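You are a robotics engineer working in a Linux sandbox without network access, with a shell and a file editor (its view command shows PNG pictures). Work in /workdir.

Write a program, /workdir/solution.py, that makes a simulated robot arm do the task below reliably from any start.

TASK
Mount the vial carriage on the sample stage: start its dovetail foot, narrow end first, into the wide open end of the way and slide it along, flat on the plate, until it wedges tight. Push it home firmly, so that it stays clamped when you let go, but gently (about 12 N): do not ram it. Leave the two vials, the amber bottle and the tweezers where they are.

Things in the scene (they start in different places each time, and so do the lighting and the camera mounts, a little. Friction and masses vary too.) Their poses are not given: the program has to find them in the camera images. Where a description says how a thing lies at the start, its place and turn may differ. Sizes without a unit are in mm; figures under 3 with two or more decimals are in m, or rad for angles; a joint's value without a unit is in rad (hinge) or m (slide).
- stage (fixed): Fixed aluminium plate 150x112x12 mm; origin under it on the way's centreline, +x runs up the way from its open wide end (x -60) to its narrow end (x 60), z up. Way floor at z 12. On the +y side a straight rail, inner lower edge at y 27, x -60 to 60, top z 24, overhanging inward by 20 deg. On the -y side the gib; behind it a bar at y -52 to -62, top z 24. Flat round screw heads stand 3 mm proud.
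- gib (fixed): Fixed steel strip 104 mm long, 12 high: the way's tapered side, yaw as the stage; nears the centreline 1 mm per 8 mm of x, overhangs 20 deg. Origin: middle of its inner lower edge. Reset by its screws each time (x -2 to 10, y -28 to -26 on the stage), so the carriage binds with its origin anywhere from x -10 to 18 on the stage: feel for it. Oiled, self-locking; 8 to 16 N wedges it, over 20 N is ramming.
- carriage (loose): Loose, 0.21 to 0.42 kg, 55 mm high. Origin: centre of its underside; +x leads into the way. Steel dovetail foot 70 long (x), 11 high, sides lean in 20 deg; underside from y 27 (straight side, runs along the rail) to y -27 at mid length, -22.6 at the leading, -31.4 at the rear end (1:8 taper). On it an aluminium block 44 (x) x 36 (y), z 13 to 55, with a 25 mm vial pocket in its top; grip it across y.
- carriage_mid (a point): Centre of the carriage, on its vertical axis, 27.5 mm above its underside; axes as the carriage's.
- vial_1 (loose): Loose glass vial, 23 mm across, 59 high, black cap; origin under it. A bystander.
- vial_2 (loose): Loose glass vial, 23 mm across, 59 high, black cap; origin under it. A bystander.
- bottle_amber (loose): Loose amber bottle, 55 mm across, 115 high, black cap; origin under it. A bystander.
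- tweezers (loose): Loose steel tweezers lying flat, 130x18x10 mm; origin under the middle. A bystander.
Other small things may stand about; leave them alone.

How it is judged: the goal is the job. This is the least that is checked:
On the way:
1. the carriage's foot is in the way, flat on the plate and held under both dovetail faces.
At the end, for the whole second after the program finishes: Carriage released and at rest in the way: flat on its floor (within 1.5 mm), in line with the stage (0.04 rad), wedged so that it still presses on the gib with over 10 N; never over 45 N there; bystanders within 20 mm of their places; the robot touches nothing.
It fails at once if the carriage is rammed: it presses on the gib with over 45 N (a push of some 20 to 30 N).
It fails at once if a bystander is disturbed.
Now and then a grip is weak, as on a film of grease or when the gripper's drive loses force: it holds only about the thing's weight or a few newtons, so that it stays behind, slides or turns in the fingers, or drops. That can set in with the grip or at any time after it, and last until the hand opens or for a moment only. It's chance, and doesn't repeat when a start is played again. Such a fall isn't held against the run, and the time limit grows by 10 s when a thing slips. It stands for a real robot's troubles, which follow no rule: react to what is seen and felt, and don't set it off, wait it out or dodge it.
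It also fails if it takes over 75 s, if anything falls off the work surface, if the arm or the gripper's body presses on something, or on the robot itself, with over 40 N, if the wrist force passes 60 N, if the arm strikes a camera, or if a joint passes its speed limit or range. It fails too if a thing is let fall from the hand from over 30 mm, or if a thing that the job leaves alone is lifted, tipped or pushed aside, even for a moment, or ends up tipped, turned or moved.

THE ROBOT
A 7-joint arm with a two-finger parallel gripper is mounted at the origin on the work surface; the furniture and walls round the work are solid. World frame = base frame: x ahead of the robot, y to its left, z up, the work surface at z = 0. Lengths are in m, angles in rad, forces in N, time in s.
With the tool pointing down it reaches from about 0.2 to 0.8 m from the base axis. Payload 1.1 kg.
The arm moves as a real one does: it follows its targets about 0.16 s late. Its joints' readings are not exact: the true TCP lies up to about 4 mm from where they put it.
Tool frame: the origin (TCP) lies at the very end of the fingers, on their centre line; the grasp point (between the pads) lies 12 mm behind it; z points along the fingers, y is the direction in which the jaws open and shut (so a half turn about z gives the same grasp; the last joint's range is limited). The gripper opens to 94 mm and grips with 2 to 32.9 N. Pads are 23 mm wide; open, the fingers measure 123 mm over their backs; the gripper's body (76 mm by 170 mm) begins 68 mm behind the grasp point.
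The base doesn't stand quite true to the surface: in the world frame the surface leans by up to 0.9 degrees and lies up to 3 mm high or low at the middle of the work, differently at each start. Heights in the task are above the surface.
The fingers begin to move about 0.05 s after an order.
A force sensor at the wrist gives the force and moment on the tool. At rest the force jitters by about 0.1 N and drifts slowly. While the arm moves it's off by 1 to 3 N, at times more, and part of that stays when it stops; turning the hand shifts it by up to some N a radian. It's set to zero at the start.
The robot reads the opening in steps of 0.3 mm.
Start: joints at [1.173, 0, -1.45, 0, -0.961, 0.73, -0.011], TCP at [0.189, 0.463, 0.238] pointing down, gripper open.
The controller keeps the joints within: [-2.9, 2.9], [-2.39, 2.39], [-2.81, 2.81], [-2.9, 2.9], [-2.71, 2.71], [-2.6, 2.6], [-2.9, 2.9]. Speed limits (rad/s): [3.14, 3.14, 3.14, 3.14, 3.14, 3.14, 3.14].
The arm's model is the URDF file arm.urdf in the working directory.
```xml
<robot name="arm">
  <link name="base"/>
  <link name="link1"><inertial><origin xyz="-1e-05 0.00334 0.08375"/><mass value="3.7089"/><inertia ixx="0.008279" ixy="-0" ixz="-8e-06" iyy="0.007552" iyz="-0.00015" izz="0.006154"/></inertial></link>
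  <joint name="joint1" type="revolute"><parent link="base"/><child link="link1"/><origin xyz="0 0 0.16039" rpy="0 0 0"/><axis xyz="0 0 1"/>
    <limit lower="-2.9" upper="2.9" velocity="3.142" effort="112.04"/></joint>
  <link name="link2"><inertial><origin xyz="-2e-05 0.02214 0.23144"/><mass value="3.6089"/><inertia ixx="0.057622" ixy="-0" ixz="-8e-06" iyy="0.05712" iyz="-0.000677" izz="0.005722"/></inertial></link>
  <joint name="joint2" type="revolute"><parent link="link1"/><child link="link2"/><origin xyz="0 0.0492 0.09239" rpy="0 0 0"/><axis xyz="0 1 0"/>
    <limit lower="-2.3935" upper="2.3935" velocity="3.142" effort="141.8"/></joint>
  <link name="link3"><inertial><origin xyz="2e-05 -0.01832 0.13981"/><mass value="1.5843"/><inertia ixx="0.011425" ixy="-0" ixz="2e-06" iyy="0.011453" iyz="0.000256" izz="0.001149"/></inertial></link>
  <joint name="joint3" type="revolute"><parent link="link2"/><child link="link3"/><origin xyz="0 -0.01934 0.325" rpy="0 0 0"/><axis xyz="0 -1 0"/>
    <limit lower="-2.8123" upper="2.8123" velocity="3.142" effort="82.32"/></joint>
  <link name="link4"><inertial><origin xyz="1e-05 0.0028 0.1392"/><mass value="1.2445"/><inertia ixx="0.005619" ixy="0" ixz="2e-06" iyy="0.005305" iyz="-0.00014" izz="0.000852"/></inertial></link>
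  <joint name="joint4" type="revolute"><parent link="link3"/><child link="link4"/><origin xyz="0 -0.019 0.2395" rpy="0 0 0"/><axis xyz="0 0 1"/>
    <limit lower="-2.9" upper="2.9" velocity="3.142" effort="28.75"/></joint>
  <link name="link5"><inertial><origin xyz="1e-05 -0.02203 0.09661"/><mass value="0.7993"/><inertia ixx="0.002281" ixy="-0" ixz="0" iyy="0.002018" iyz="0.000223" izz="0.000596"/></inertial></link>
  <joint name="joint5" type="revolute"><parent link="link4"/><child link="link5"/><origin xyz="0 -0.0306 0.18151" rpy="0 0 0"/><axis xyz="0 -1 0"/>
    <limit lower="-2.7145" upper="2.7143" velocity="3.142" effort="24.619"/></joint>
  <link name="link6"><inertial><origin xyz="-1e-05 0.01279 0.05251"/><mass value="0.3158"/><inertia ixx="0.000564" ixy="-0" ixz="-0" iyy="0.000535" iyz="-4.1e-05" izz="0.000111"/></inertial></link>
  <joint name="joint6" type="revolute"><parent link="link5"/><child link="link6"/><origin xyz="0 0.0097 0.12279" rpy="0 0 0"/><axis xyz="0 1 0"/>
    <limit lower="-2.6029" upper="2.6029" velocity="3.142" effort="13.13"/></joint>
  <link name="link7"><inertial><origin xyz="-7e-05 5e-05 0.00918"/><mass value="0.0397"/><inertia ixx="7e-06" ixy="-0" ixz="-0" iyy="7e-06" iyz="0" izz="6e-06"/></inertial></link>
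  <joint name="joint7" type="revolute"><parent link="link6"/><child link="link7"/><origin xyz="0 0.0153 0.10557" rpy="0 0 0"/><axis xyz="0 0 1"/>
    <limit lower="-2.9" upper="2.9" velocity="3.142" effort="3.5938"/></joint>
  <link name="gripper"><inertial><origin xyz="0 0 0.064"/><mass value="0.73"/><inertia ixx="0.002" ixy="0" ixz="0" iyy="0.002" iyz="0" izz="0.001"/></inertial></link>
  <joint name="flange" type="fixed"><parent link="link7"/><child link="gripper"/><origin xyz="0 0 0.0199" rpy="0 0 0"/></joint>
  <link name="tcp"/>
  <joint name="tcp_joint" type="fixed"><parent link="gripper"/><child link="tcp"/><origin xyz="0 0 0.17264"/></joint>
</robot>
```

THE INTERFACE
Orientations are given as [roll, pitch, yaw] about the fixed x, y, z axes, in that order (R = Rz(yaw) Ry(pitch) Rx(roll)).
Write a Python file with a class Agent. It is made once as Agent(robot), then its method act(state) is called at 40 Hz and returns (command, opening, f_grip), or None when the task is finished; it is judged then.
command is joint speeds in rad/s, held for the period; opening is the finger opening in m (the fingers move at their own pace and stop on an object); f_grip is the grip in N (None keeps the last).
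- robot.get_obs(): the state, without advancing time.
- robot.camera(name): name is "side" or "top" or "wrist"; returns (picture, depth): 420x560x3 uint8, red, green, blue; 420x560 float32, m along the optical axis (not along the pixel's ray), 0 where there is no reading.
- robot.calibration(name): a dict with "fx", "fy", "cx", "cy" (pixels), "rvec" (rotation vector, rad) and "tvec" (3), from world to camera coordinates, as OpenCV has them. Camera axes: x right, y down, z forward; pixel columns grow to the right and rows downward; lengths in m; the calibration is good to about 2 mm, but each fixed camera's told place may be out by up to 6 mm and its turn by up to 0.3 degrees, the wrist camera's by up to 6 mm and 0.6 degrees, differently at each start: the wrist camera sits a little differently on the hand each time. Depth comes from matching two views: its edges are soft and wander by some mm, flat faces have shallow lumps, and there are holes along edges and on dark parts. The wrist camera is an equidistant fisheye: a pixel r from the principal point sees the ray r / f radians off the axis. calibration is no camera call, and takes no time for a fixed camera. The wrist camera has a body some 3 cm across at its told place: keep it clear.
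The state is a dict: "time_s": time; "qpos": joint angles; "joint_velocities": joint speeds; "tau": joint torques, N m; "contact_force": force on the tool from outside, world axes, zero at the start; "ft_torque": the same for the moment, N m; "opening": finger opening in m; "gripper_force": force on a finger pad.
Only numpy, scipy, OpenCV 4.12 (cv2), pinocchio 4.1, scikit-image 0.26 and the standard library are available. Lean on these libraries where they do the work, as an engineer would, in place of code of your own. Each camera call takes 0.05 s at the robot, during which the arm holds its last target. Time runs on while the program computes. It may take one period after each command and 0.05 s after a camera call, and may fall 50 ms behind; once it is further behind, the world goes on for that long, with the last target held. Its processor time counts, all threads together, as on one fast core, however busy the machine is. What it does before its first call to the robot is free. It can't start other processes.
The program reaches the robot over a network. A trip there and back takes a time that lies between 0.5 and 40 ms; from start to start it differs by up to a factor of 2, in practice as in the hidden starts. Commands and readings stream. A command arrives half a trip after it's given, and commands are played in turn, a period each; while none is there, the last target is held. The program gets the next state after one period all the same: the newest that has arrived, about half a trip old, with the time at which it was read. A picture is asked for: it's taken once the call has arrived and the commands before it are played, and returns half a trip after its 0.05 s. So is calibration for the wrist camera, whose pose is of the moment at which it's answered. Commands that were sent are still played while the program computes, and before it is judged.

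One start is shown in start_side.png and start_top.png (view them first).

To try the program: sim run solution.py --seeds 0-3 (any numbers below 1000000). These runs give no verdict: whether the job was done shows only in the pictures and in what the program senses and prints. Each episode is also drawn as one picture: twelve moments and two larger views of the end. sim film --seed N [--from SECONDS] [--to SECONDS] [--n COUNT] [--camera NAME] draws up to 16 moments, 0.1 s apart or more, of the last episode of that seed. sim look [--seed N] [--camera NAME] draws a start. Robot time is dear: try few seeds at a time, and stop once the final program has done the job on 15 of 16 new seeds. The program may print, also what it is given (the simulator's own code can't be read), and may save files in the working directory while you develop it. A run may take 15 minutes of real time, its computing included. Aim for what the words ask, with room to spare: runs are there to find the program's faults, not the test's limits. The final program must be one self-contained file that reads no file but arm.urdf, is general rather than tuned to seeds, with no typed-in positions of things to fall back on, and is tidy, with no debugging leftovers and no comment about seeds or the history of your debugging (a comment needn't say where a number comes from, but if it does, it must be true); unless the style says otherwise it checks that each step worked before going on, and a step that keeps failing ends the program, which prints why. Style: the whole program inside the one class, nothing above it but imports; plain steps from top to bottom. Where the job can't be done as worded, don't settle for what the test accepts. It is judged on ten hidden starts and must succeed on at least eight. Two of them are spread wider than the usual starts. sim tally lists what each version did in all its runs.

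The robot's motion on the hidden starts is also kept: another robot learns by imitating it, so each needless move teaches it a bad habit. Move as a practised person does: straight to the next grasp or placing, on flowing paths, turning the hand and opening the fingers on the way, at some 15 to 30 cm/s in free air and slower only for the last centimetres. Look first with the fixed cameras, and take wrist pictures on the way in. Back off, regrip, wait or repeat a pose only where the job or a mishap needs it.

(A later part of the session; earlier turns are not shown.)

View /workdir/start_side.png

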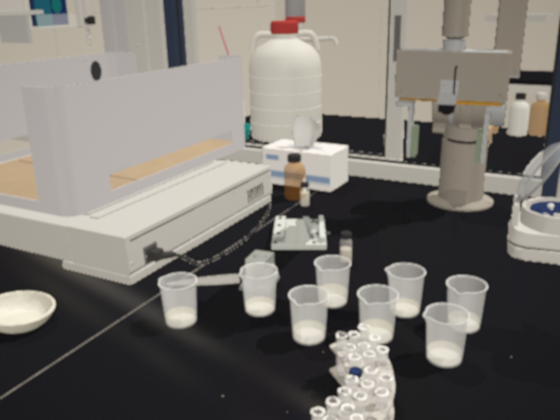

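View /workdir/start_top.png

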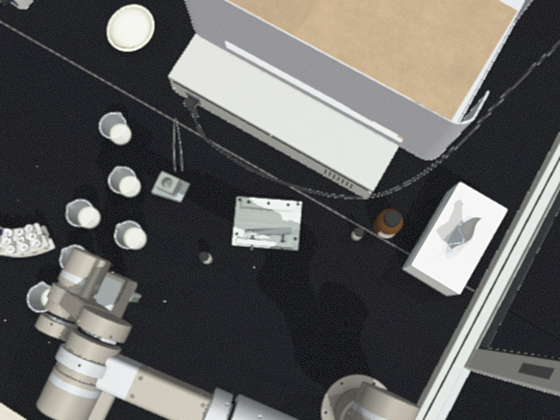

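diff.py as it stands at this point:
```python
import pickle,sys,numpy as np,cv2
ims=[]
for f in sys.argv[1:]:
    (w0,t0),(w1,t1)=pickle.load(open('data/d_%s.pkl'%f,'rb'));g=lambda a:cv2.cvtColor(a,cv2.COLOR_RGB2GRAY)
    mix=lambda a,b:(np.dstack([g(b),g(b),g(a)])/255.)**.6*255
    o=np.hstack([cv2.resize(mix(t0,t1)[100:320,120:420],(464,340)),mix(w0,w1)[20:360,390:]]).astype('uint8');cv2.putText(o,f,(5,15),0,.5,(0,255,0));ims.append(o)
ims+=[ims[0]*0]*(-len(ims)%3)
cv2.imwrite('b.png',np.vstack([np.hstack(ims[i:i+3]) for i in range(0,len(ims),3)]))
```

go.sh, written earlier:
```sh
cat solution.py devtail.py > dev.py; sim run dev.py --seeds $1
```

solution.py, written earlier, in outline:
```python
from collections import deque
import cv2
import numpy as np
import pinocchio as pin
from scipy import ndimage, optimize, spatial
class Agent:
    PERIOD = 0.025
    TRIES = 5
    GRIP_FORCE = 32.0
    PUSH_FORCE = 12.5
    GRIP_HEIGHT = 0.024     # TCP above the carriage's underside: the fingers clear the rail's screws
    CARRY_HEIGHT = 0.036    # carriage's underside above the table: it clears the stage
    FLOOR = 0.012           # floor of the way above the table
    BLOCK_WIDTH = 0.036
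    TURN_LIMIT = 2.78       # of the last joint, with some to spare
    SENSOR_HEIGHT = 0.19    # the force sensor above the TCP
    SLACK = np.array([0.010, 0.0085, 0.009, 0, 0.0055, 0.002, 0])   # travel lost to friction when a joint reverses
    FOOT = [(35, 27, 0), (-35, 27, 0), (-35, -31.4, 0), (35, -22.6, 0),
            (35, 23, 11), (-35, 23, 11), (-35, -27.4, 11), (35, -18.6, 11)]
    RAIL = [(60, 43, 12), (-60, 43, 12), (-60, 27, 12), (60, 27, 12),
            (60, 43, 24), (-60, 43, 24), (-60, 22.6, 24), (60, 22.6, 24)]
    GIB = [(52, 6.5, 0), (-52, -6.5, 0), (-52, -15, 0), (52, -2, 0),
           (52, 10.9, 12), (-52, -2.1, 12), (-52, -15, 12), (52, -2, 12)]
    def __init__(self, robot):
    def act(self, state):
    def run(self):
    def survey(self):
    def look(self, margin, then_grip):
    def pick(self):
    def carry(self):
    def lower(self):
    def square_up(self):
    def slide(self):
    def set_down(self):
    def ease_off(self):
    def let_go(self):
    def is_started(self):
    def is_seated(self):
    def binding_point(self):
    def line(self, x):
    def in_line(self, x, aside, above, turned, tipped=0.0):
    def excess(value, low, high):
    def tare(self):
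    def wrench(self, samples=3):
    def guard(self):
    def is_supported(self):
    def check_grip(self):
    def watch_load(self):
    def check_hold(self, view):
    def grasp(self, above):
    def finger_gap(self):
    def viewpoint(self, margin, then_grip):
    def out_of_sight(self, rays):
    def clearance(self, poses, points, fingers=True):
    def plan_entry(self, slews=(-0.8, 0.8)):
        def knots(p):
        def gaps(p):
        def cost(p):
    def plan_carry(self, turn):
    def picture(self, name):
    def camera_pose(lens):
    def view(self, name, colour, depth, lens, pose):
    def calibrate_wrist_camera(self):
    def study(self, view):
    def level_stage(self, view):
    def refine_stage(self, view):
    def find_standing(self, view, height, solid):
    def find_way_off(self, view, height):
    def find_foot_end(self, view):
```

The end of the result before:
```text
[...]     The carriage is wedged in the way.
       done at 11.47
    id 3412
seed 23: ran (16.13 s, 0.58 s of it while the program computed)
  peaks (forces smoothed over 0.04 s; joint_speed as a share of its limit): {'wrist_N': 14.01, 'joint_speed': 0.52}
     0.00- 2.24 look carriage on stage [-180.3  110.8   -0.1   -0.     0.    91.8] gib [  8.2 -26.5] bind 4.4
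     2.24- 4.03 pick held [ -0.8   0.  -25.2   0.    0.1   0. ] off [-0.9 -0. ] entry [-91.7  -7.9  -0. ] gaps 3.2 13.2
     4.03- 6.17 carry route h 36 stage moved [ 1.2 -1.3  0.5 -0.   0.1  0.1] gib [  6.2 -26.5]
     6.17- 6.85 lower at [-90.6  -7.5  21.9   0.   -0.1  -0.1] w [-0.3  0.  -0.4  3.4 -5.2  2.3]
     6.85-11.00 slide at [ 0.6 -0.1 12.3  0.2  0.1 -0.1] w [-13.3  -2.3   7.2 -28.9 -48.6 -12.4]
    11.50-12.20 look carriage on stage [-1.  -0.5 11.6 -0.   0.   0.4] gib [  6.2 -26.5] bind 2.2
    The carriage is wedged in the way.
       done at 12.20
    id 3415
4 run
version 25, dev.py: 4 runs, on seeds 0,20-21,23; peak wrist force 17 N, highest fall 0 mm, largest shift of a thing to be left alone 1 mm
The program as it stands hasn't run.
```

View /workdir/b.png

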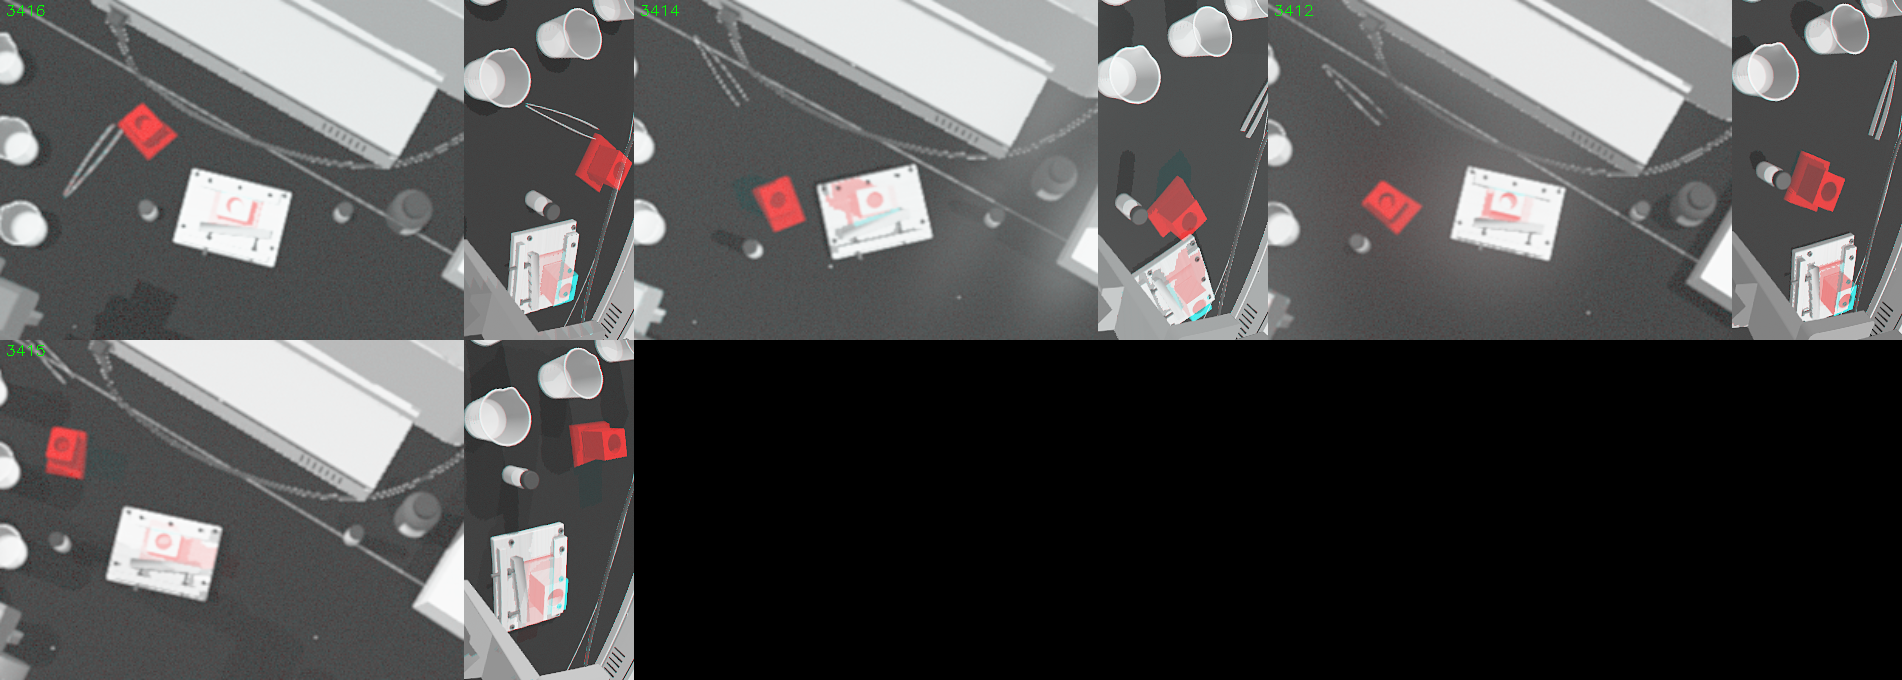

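```bash
cd /workdir && python - <<'EOF'
import pickle,sys,numpy as np,cv2,pinocchio as pin
from solution import Agent
A=Agent.__new__(Agent);rows=[]
np.set_printoptions(precision=1,suppress=True,linewidth=200)
for f in ['2963','3415','2962']:
    log,views=pickle.load(open('data/r_%s.pkl'%f,'rb'));w=[v for v in views if v['name']=='wrist']
    C=pin.SE3(w[2]['stage']);r=[]
    x,y=np.meshgrid(np.arange(-.3,.22,-.0007*-1),np.arange(.2,-.13,-.0007));P=A.apply(C,np.stack([x,y,x*0+.005],-1))
    for v in w[:4]:
        v['pose']=pin.SE3(v['pose']);px=A.project(v,P)[0].astype('float32');g=cv2.remap(v['grey'],px[...,0],px[...,1],cv2.INTER_CUBIC);r.append(g)
    rows.append(np.hstack([r[0],r[3]]))
    print(f,np.array([l['c']*[1e3,1e3,1e3,57.3,57.3,57.3] for l in log if l['phase']=='carry'])[20::6][:,[0,1,2,5]].T)
cv2.imwrite('b.png',((np.vstack(rows)/255.)**.7*255).astype('uint8'))
EOF
ls -t pics | head -20
```

View /workdir/b.png

```text
2963 [[-178.1 -179.2 -178.  -167.1 -149.5 -132.8 -117.9 -104.6  -95.5  -91.2  -91.1]
 [ 108.2  109.4  109.2  100.    84.2   67.3   51.    34.2   19.     6.3   -2.9]
 [   1.7   15.4   30.4   36.8   37.3   37.7   37.8   37.8   37.9   37.9   37.8]
 [  91.8   91.8   90.5   85.2   76.5   66.6   55.6   43.    29.9   16.8    5.9]]
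3415 [[-178.2 -179.4 -178.1 -167.2 -149.5 -132.7 -117.7 -104.3  -95.1  -90.7  -90.5]
 [ 108.3  109.5  109.3  100.    84.2   67.2   50.9   33.9   18.7    5.9   -3.4]
 [   1.6   15.4   30.4   36.7   37.3   37.7   37.7   37.8   37.9   37.8   37.8]
 [  91.8   91.8   90.5   85.2   76.5   66.6   55.6   43.    29.9   16.8    5.9]]
2962 [[-140.3 -139.1 -139.3 -136.7 -128.1 -118.8 -109.6 -102.1]
 [  64.1   61.7   62.    56.6   42.    26.6   11.3   -1.2]
 [   2.5   11.1   25.5   35.8   37.1   37.2   37.3   37.6]
 [  28.6   28.6   28.    24.7   19.1   13.     7.     2.2]]
film_74_23.png
film_74_21.png
film_74_20.png
film_74_0.png
film_70_22.png
film_70_0.png
film_68_26.png
film_68_25.png
film_68_24.png
film_68_0.png
film_64_23.png
film_64_22.png
film_64_21.png
film_64_20.png
film_60_15.png
film_59_14.png
film_58_10.png
film_57_15.png
film_56_14.png
film_55_10.png
```

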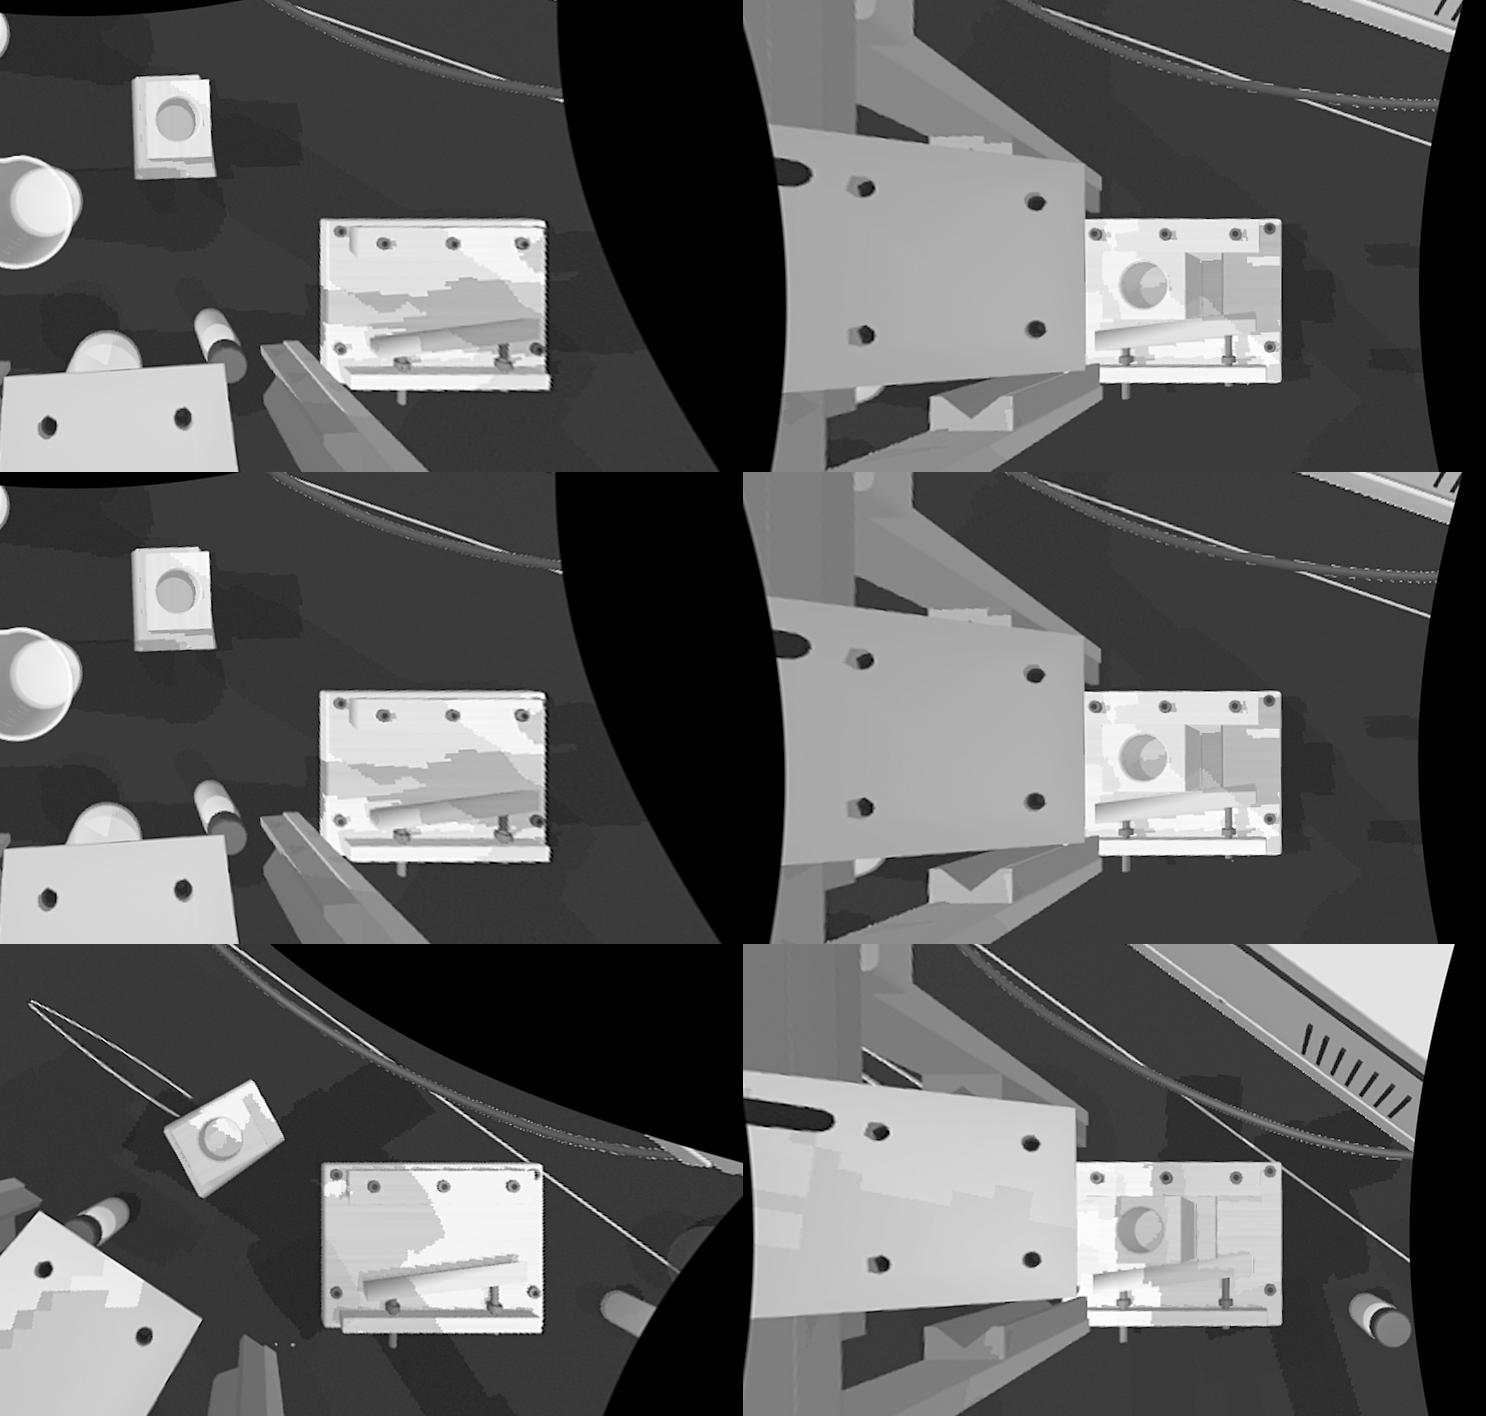

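```bash
cd /workdir && sh go.sh 22 | grep -v "foot end\|let_go\|drawn\|printed" | tee out.txt;  python diff.py $(grep " id " out.txt | awk '{print $2}'); sim tally | tail -2; python -c "
import cv2;a=cv2.imread('b.png')[:,:634];cv2.imwrite('b.png',cv2.resize(a,None,fx=2.5,fy=2.5,interpolation=cv2.INTER_CUBIC))"
```

View /workdir/b.png

```text
seed 22: ran (14.72 s, 0.16 s of it while the program computed)
  peaks (forces smoothed over 0.04 s; joint_speed as a share of its limit): {'wrist_N': 16.81, 'joint_speed': 0.47}
     0.00- 2.10 look carriage on stage [-142.3   65.7    0.1   -0.    -0.    28.7] gib [  3.6 -26.5] bind -0.8
     2.10- 3.60 pick held [ -0.    0.  -25.2   0.    0.    0. ] off [-0.1  0. ] entry [-99.  -6.   0.] gaps 3.0 1000.0
     3.60- 5.33 carry route h 36 stage moved [ 0.8 -1.2  0.3 -0.   0.   0. ] gib [  4.2 -26.2]
     5.33- 6.01 lower at [-99.   -6.5  21.7  -0.   -0.   -0. ] w [-0.2  0.1  0.1  1.8 -2.2  0.7]
     6.01- 9.71 slide at [-4.1 -0.1 12.3  0.2 -0.1  0.1] w [-14.5  -2.2  11.1  -5.6 -31.8 -18.5]
    10.21-10.93 look carriage on stage [-4.8 -0.4 12.   0.   0.  -0.5] gib [  4.2 -26.2] bind -2.3
    The carriage is wedged in the way.
       done at 10.93
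    id 3541
1 run
version 25, dev.py: 5 runs, on seeds 0,20-23; peak wrist force 17 N, highest fall 0 mm, largest shift of a thing to be left alone 1 mm
The program as it stands hasn't run.
```

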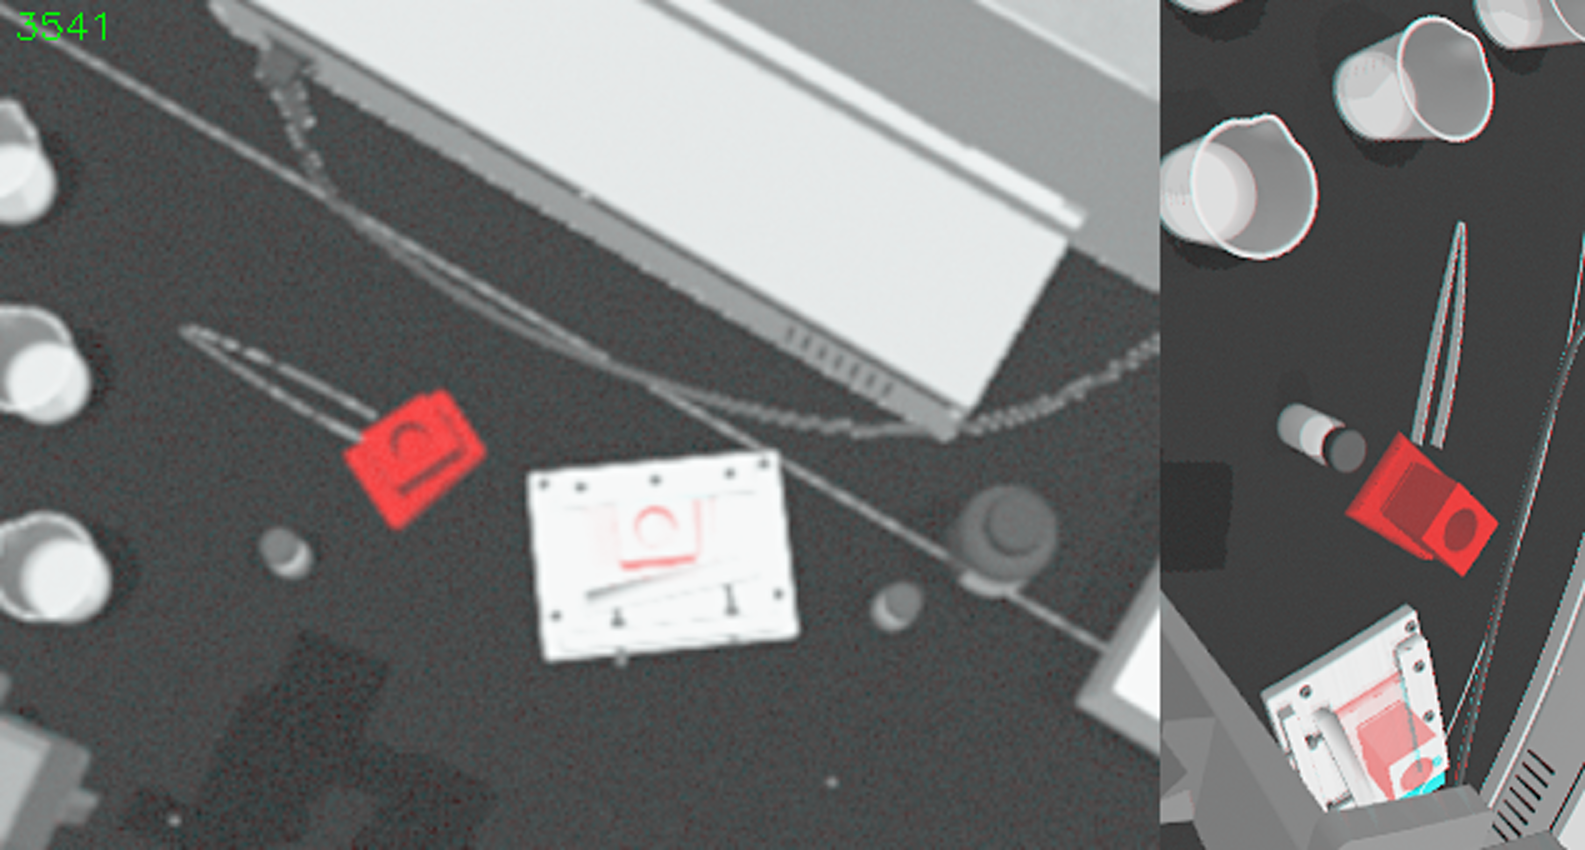

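```bash
cd /workdir && sim run solution.py --seeds 100-103; sim tally | tail -2
```

```text
seed 100: ran (12.32 s, 0.13 s of it while the program computed)
  peaks (forces smoothed over 0.04 s; joint_speed as a share of its limit): {'wrist_N': 16.94, 'joint_speed': 0.33}
  printed:
    The carriage is wedged in the way.
seed 101: ran (12.35 s, 0.48 s of it while the program computed)
  peaks (forces smoothed over 0.04 s; joint_speed as a share of its limit): {'wrist_N': 14.95, 'joint_speed': 0.57}
  printed:
    The carriage is wedged in the way.
seed 102: ran (14.57 s, 0.47 s of it while the program computed)
  peaks (forces smoothed over 0.04 s; joint_speed as a share of its limit): {'wrist_N': 17.2, 'joint_speed': 0.28}
  printed:
    The carriage is wedged in the way.
seed 103: ran (13.49 s, 0.15 s of it while the program computed)
  peaks (forces smoothed over 0.04 s; joint_speed as a share of its limit): {'wrist_N': 17.06, 'joint_speed': 0.32}
  printed:
    The carriage is wedged in the way.
seed 100 drawn, picture: /workdir/pics/film_79_100.png
seed 101 drawn, picture: /workdir/pics/film_79_101.png
seed 102 drawn, picture: /workdir/pics/film_79_102.png
seed 103 drawn, picture: /workdir/pics/film_79_103.png
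4 run
version 25, dev.py: 5 runs, on seeds 0,20-23; peak wrist force 17 N, highest fall 0 mm, largest shift of a thing to be left alone 1 mm
version 26, solution.py as it stands: 4 runs, on seeds 100-103; peak wrist force 17 N, highest fall 0 mm, largest shift of a thing to be left alone 0 mm
```

View /workdir/pics/film_79_102.png

```bash
cd /workdir && sim run solution.py --seeds 104-107; sim tally | tail -1
```

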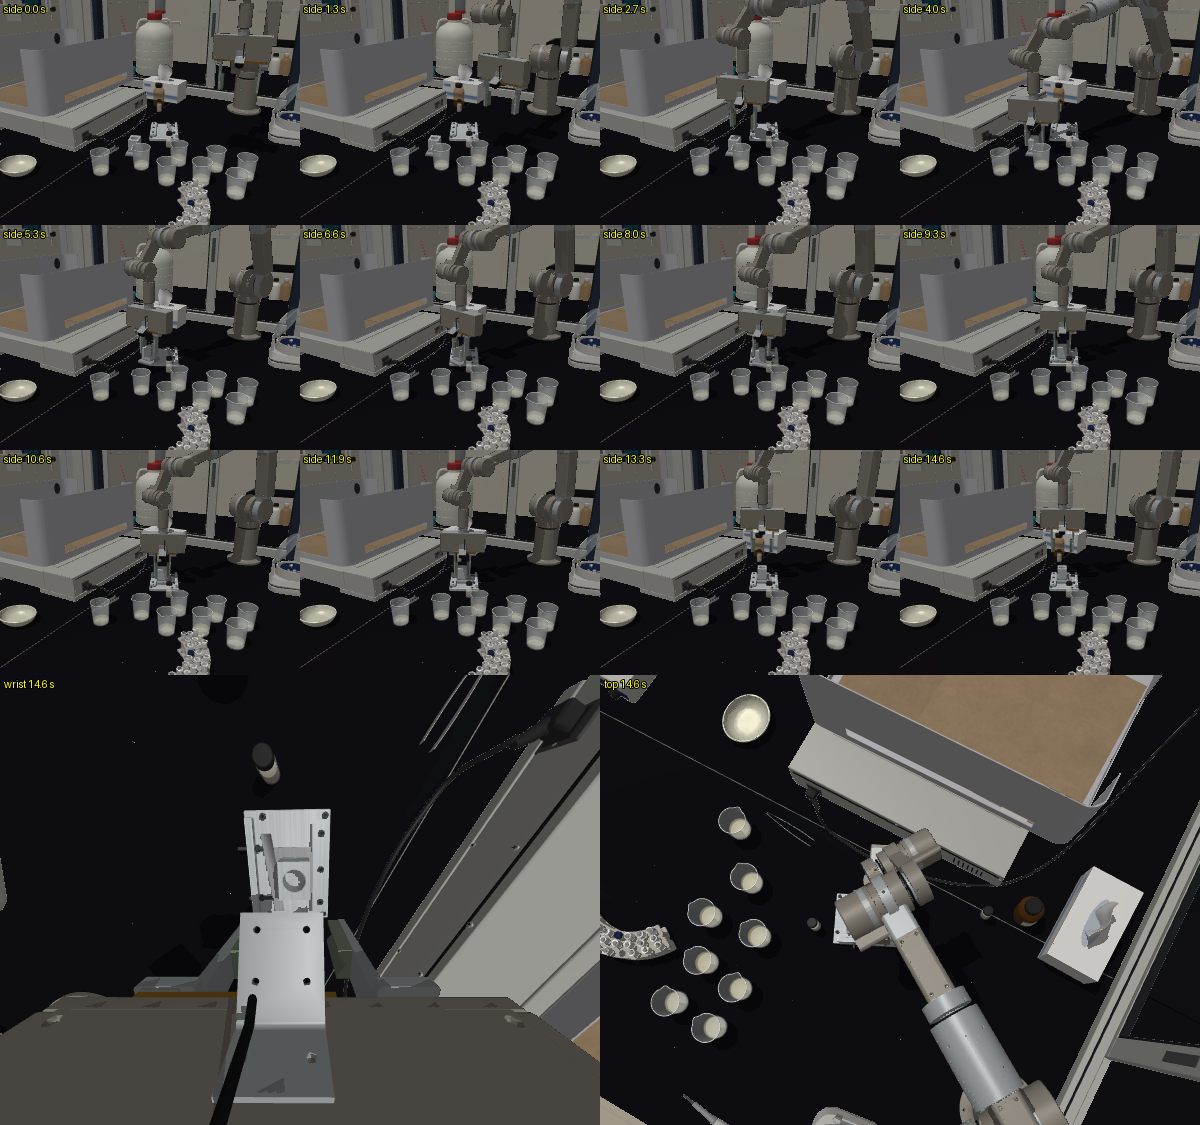

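```text
seed 104: ran (12.02 s, 0.13 s of it while the program computed)
  peaks (forces smoothed over 0.04 s; joint_speed as a share of its limit): {'wrist_N': 15.47, 'joint_speed': 0.42}
  printed:
    The carriage is wedged in the way.
seed 105: ran (13.44 s, 0.37 s of it while the program computed)
  peaks (forces smoothed over 0.04 s; joint_speed as a share of its limit): {'wrist_N': 16.15, 'joint_speed': 0.35}
  printed:
    The carriage is wedged in the way.
seed 106: ran (14.32 s, 0.14 s of it while the program computed)
  peaks (forces smoothed over 0.04 s; joint_speed as a share of its limit): {'wrist_N': 17.51, 'joint_speed': 0.53}
  printed:
    The carriage is wedged in the way.
seed 107: ran (14.68 s, 0.17 s of it while the program computed)
  peaks (forces smoothed over 0.04 s; joint_speed as a share of its limit): {'wrist_N': 15.26, 'joint_speed': 0.28}
  printed:
    The carriage is wedged in the way.
seed 104 drawn, picture: /workdir/pics/film_83_104.png
seed 105 drawn, picture: /workdir/pics/film_83_105.png
seed 106 drawn, picture: /workdir/pics/film_83_106.png
seed 107 drawn, picture: /workdir/pics/film_83_107.png
4 run
version 26, solution.py as it stands: 8 runs, on seeds 100-107; peak wrist force 18 N, highest fall 0 mm, largest shift of a thing to be left alone 0 mm
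```

```bash
cd /workdir && sim run solution.py --seeds 108-111 | grep -v drawn; sim tally | tail -1
```

```bash
cd /workdir && sim run solution.py --seeds 112-115 | grep -v drawn; sim tally | tail -1
```

```text
seed 108: ran (11.73 s, 0.14 s of it while the program computed)
  peaks (forces smoothed over 0.04 s; joint_speed as a share of its limit): {'wrist_N': 14.94, 'joint_speed': 0.52}
  printed:
    The carriage is wedged in the way.
seed 109: ran (13.12 s, 0.15 s of it while the program computed)
  peaks (forces smoothed over 0.04 s; joint_speed as a share of its limit): {'wrist_N': 15.76, 'joint_speed': 0.48}
  printed:
    The carriage is wedged in the way.
seed 110: ran (12.3 s, 0.45 s of it while the program computed)
  peaks (forces smoothed over 0.04 s; joint_speed as a share of its limit): {'wrist_N': 15.07, 'joint_speed': 0.27}
  printed:
    The carriage is wedged in the way.
seed 111: ran (14.2 s, 0.13 s of it while the program computed)
  peaks (forces smoothed over 0.04 s; joint_speed as a share of its limit): {'wrist_N': 16.07, 'joint_speed': 0.66}
  printed:
    The carriage is wedged in the way.
4 run
version 26, solution.py as it stands: 12 runs, on seeds 100-111; peak wrist force 18 N, highest fall 0 mm, largest shift of a thing to be left alone 0 mm
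```

```text
seed 112: ran (14.41 s, 0.12 s of it while the program computed)
  peaks (forces smoothed over 0.04 s; joint_speed as a share of its limit): {'wrist_N': 15.12, 'joint_speed': 0.54}
  printed:
    The carriage is wedged in the way.
seed 113: ran (11.93 s, 0.17 s of it while the program computed)
  peaks (forces smoothed over 0.04 s; joint_speed as a share of its limit): {'wrist_N': 15.38, 'joint_speed': 0.41}
  printed:
    The carriage is wedged in the way.
seed 114: ran (13.28 s, 0.17 s of it while the program computed)
  peaks (forces smoothed over 0.04 s; joint_speed as a share of its limit): {'wrist_N': 15.84, 'joint_speed': 0.5}
  printed:
    The carriage is wedged in the way.
seed 115: ran (13.12 s, 0.27 s of it while the program computed)
  peaks (forces smoothed over 0.04 s; joint_speed as a share of its limit): {'wrist_N': 17.78, 'joint_speed': 0.53}
  printed:
    The carriage is wedged in the way.
4 run
version 26, solution.py as it stands: 16 runs, on seeds 100-115; peak wrist force 18 N, highest fall 0 mm, largest shift of a thing to be left alone 0 mm
```

```bash
cd /workdir && python - <<'EOF'
import glob,cv2,numpy as np
t=[]
for s in range(100,116):
    a=cv2.imread(glob.glob('pics/film_*_%d.png'%s)[0])[675+60:675+300,150:450]
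    a=cv2.resize(a,None,fx=1.5,fy=1.5,interpolation=cv2.INTER_CUBIC);cv2.putText(a,str(s),(5,18),0,.6,(0,255,255));t.append(a)
cv2.imwrite('b.png',np.vstack([np.hstack(t[i:i+4]) for i in range(0,16,4)]))
EOF
grep -n -i "seed\|debug\|pickle\|open(" solution.py; grep -n "#" solution.py | cut -c1-150
```

View /workdir/b.png

```text
22:    GRIP_HEIGHT = 0.024     # TCP above the carriage's underside: the fingers clear the rail's screws
23:    CARRY_HEIGHT = 0.036    # carriage's underside above the table: it clears the stage
24:    FLOOR = 0.012           # floor of the way above the table
26:    TURN_LIMIT = 2.78       # of the last joint, with some to spare
27:    SENSOR_HEIGHT = 0.19    # the force sensor above the TCP
28:    SLACK = np.array([0.010, 0.0085, 0.009, 0, 0.0055, 0.002, 0])   # travel lost to friction when a joint reverses
30:    # Prisms: four lower corners, then the four above them, anticlockwise from above.
64:    # ------------------------------------------------------------------ the job
110:        # The gib, raised and darker than the plate, lies on the -y side of the plate's middle.
158:        if self.is_started() and place[0] > -0.03:     # so far in, the way lines it up better than the camera can tell
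163:        # In the way, the hand comes up from behind, so that no joint has to reverse for the push.
188:        # The fingers centre the block and square it up.
260:            resisted = push - 0.3 * max(support, 0.0)     # less the plate's friction
283:                # Turning the hand has shifted the sensor's zero; here only the plate touches the foot.
287:            # Brisk once the foot is past the gib's end, slow where it may bind, then by the force.
298:                # The push tends to lift the heel, and a foot that binds tilted drops loose when let go.
299:                # So it is pressed down, towards the heel, before it binds.
370:    # ------------------------------------------------------------------ feeling
425:    # ------------------------------------------------------------------ planning
564:    # ------------------------------------------------------------------ seeing
603:        # Axis, level and extent in (x, |y|, z) of the body's side, the pads' sides, the fingers' insides
604:        # and the pads' tops.
652:        # On the dark table its outline tells its ends apart. On the stage it faces as it last did.
799:            # In the sharp wrist picture a shaded side makes two steps; the outline is the outer one.
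871:    # ------------------------------------------------------------------ moving
919:        # A joint that reverses is led through its friction. At low speed the servo takes that over.
944:    # ------------------------------------------------------------------ frames
```

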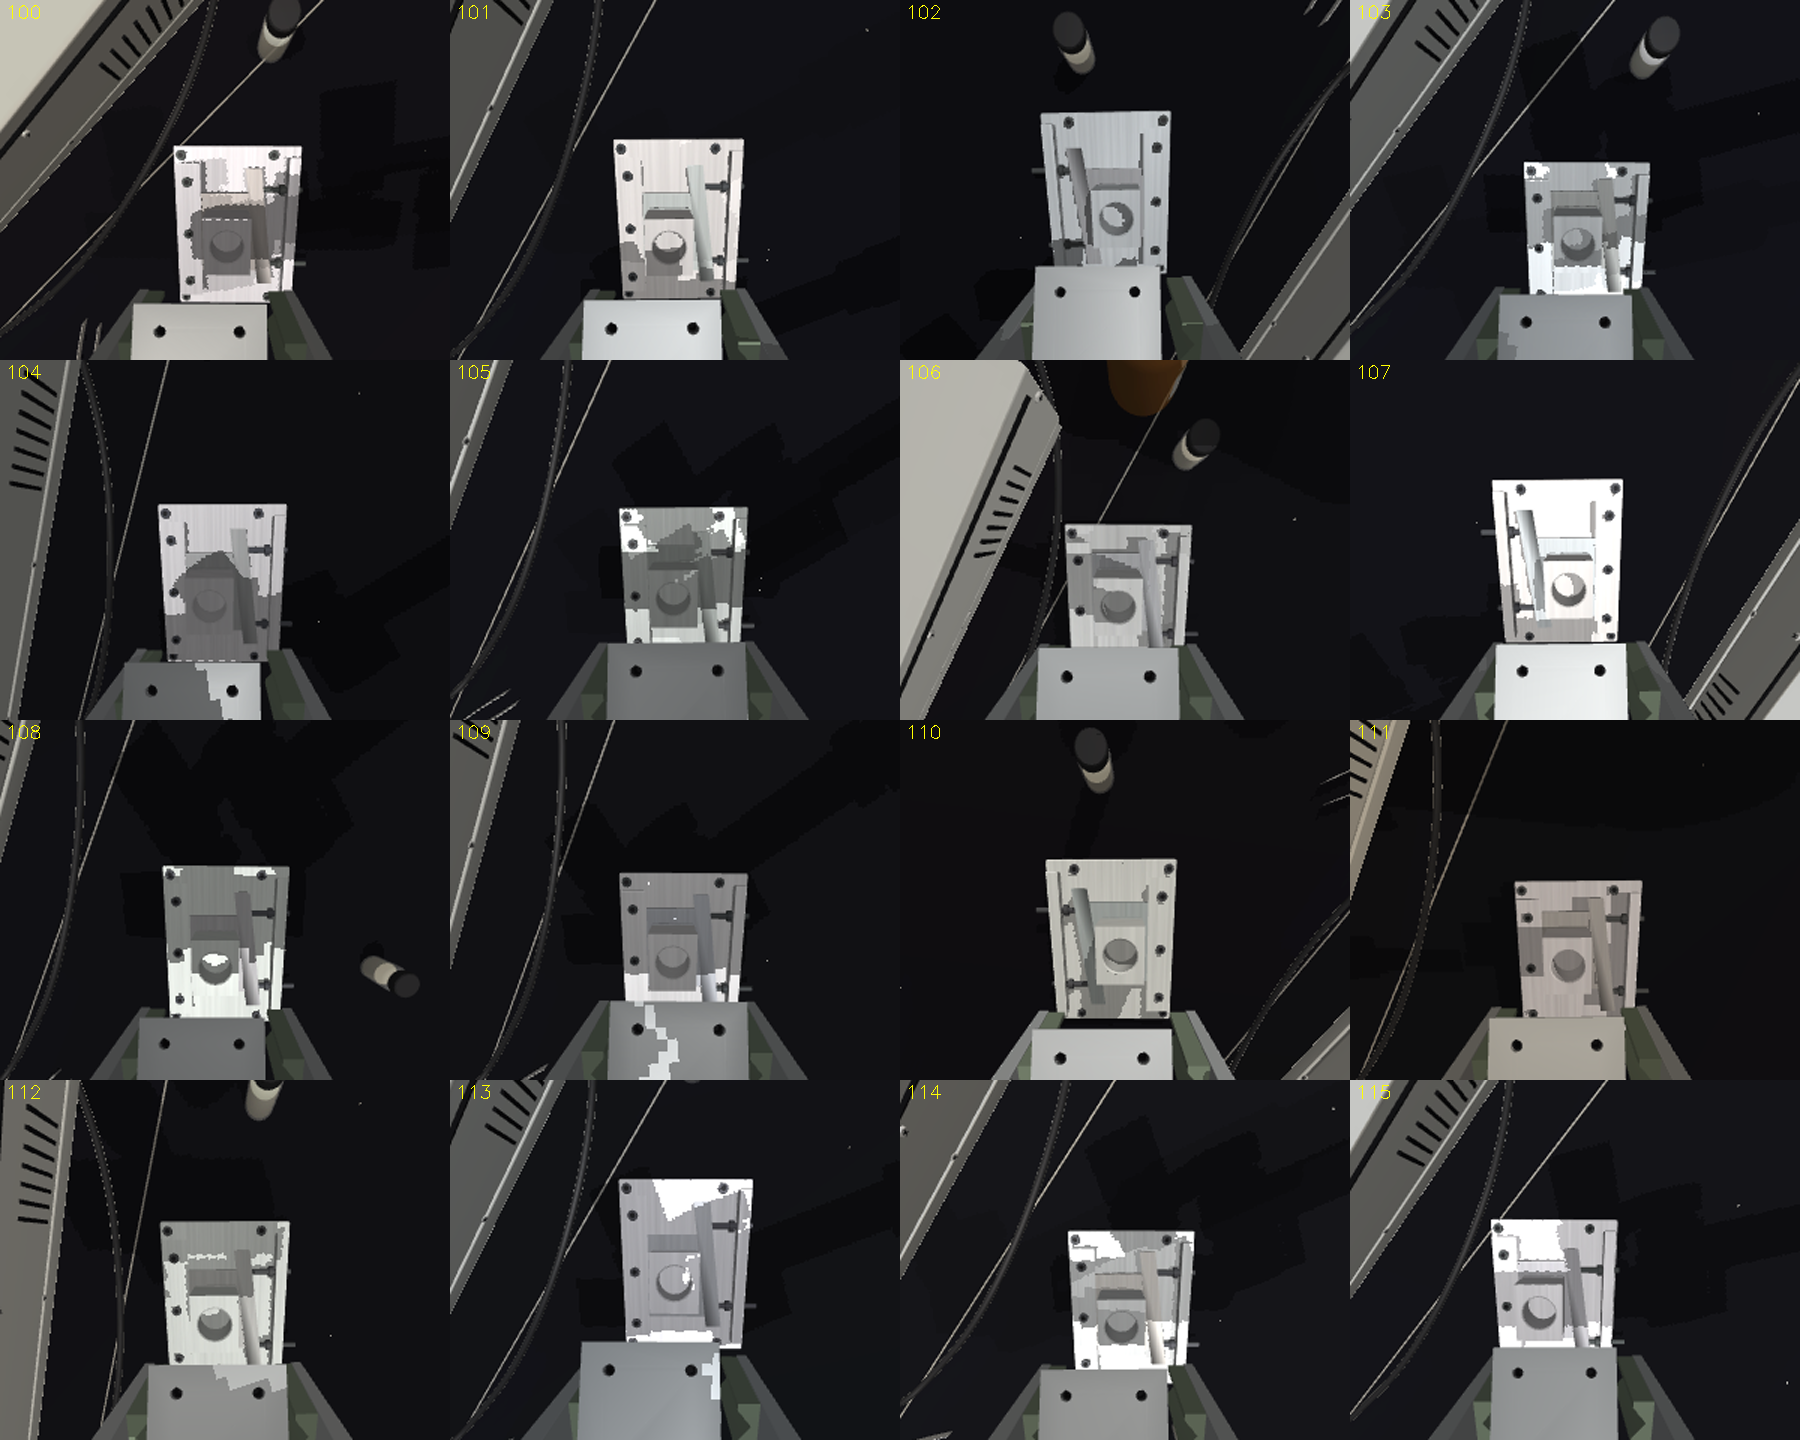

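```bash
cd /workdir && python - <<'EOF'
import pickle,numpy as np,pinocchio as pin,cv2
from solution import Agent
np.set_printoptions(precision=1,suppress=True)
for f in ['3081','2683','2709','2736','2785','2811','2841']:
    log,views=pickle.load(open('data/r_%s.pkl'%f,'rb'))
    for i,v in enumerate(views):
        if v['phase']=='look' and i>2 and i+1<len(views) and views[i+1]['phase']=='pick':
            A=Agent(None);n=views[i+1];A.stage=pin.SE3(n['stage']);A.carriage=pin.SE3(n['carriage'])
            w=A.view('wrist',cv2.cvtColor(v['grey'],cv2.COLOR_GRAY2RGB),v['depth'],v['lens'],pin.SE3(v['pose']))
            _,h=A.find_table(w,w['pose'].translation,.3,.002);place=A.vector(A.stage.inverse()*A.carriage)
            lined=A.vector(A.frame(place*[1,1,1,1,1,0]))
            print(f,'place',place*[1e3,1e3,1e3,57,57,57],'lined yaw',lined[5],'away in carriage axes',A.find_way_off(w,h)@A.carriage.rotation[:2,:2])
EOF
```

```text
3081 place [ 6.3 -0.7 11.7 -0.  -0.   1.1] lined yaw 0.0 away in carriage axes [1. 0.]
2683 place [13.2 -0.2 11.4  0.   0.  -0.4] lined yaw 0.0 away in carriage axes [ 1. -0.]
2709 place [ 4.5 -0.  11.6 -0.  -0.   0.5] lined yaw 0.0 away in carriage axes [-1.  0.]
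2785 place [10.7 -0.1 11.5  0.   0.  -0.3] lined yaw 0.0 away in carriage axes [ 1. -0.]
2811 place [-8.1 -0.4 11.9 -0.   0.   0.4] lined yaw 0.0 away in carriage axes [-1.  0.]
2811 place [ 1.5 -0.1 11.9  0.  -0.   0.7] lined yaw 0.0 away in carriage axes [-1.  0.]
2841 place [-99.7  -3.4   6.1   0.3 -10.5  -0.4] lined yaw 0.0 away in carriage axes [-1.  0.]
2841 place [-46.5  -1.2  11.7   0.    0.   -0.1] lined yaw 0.0 away in carriage axes [-1. -0.]
```

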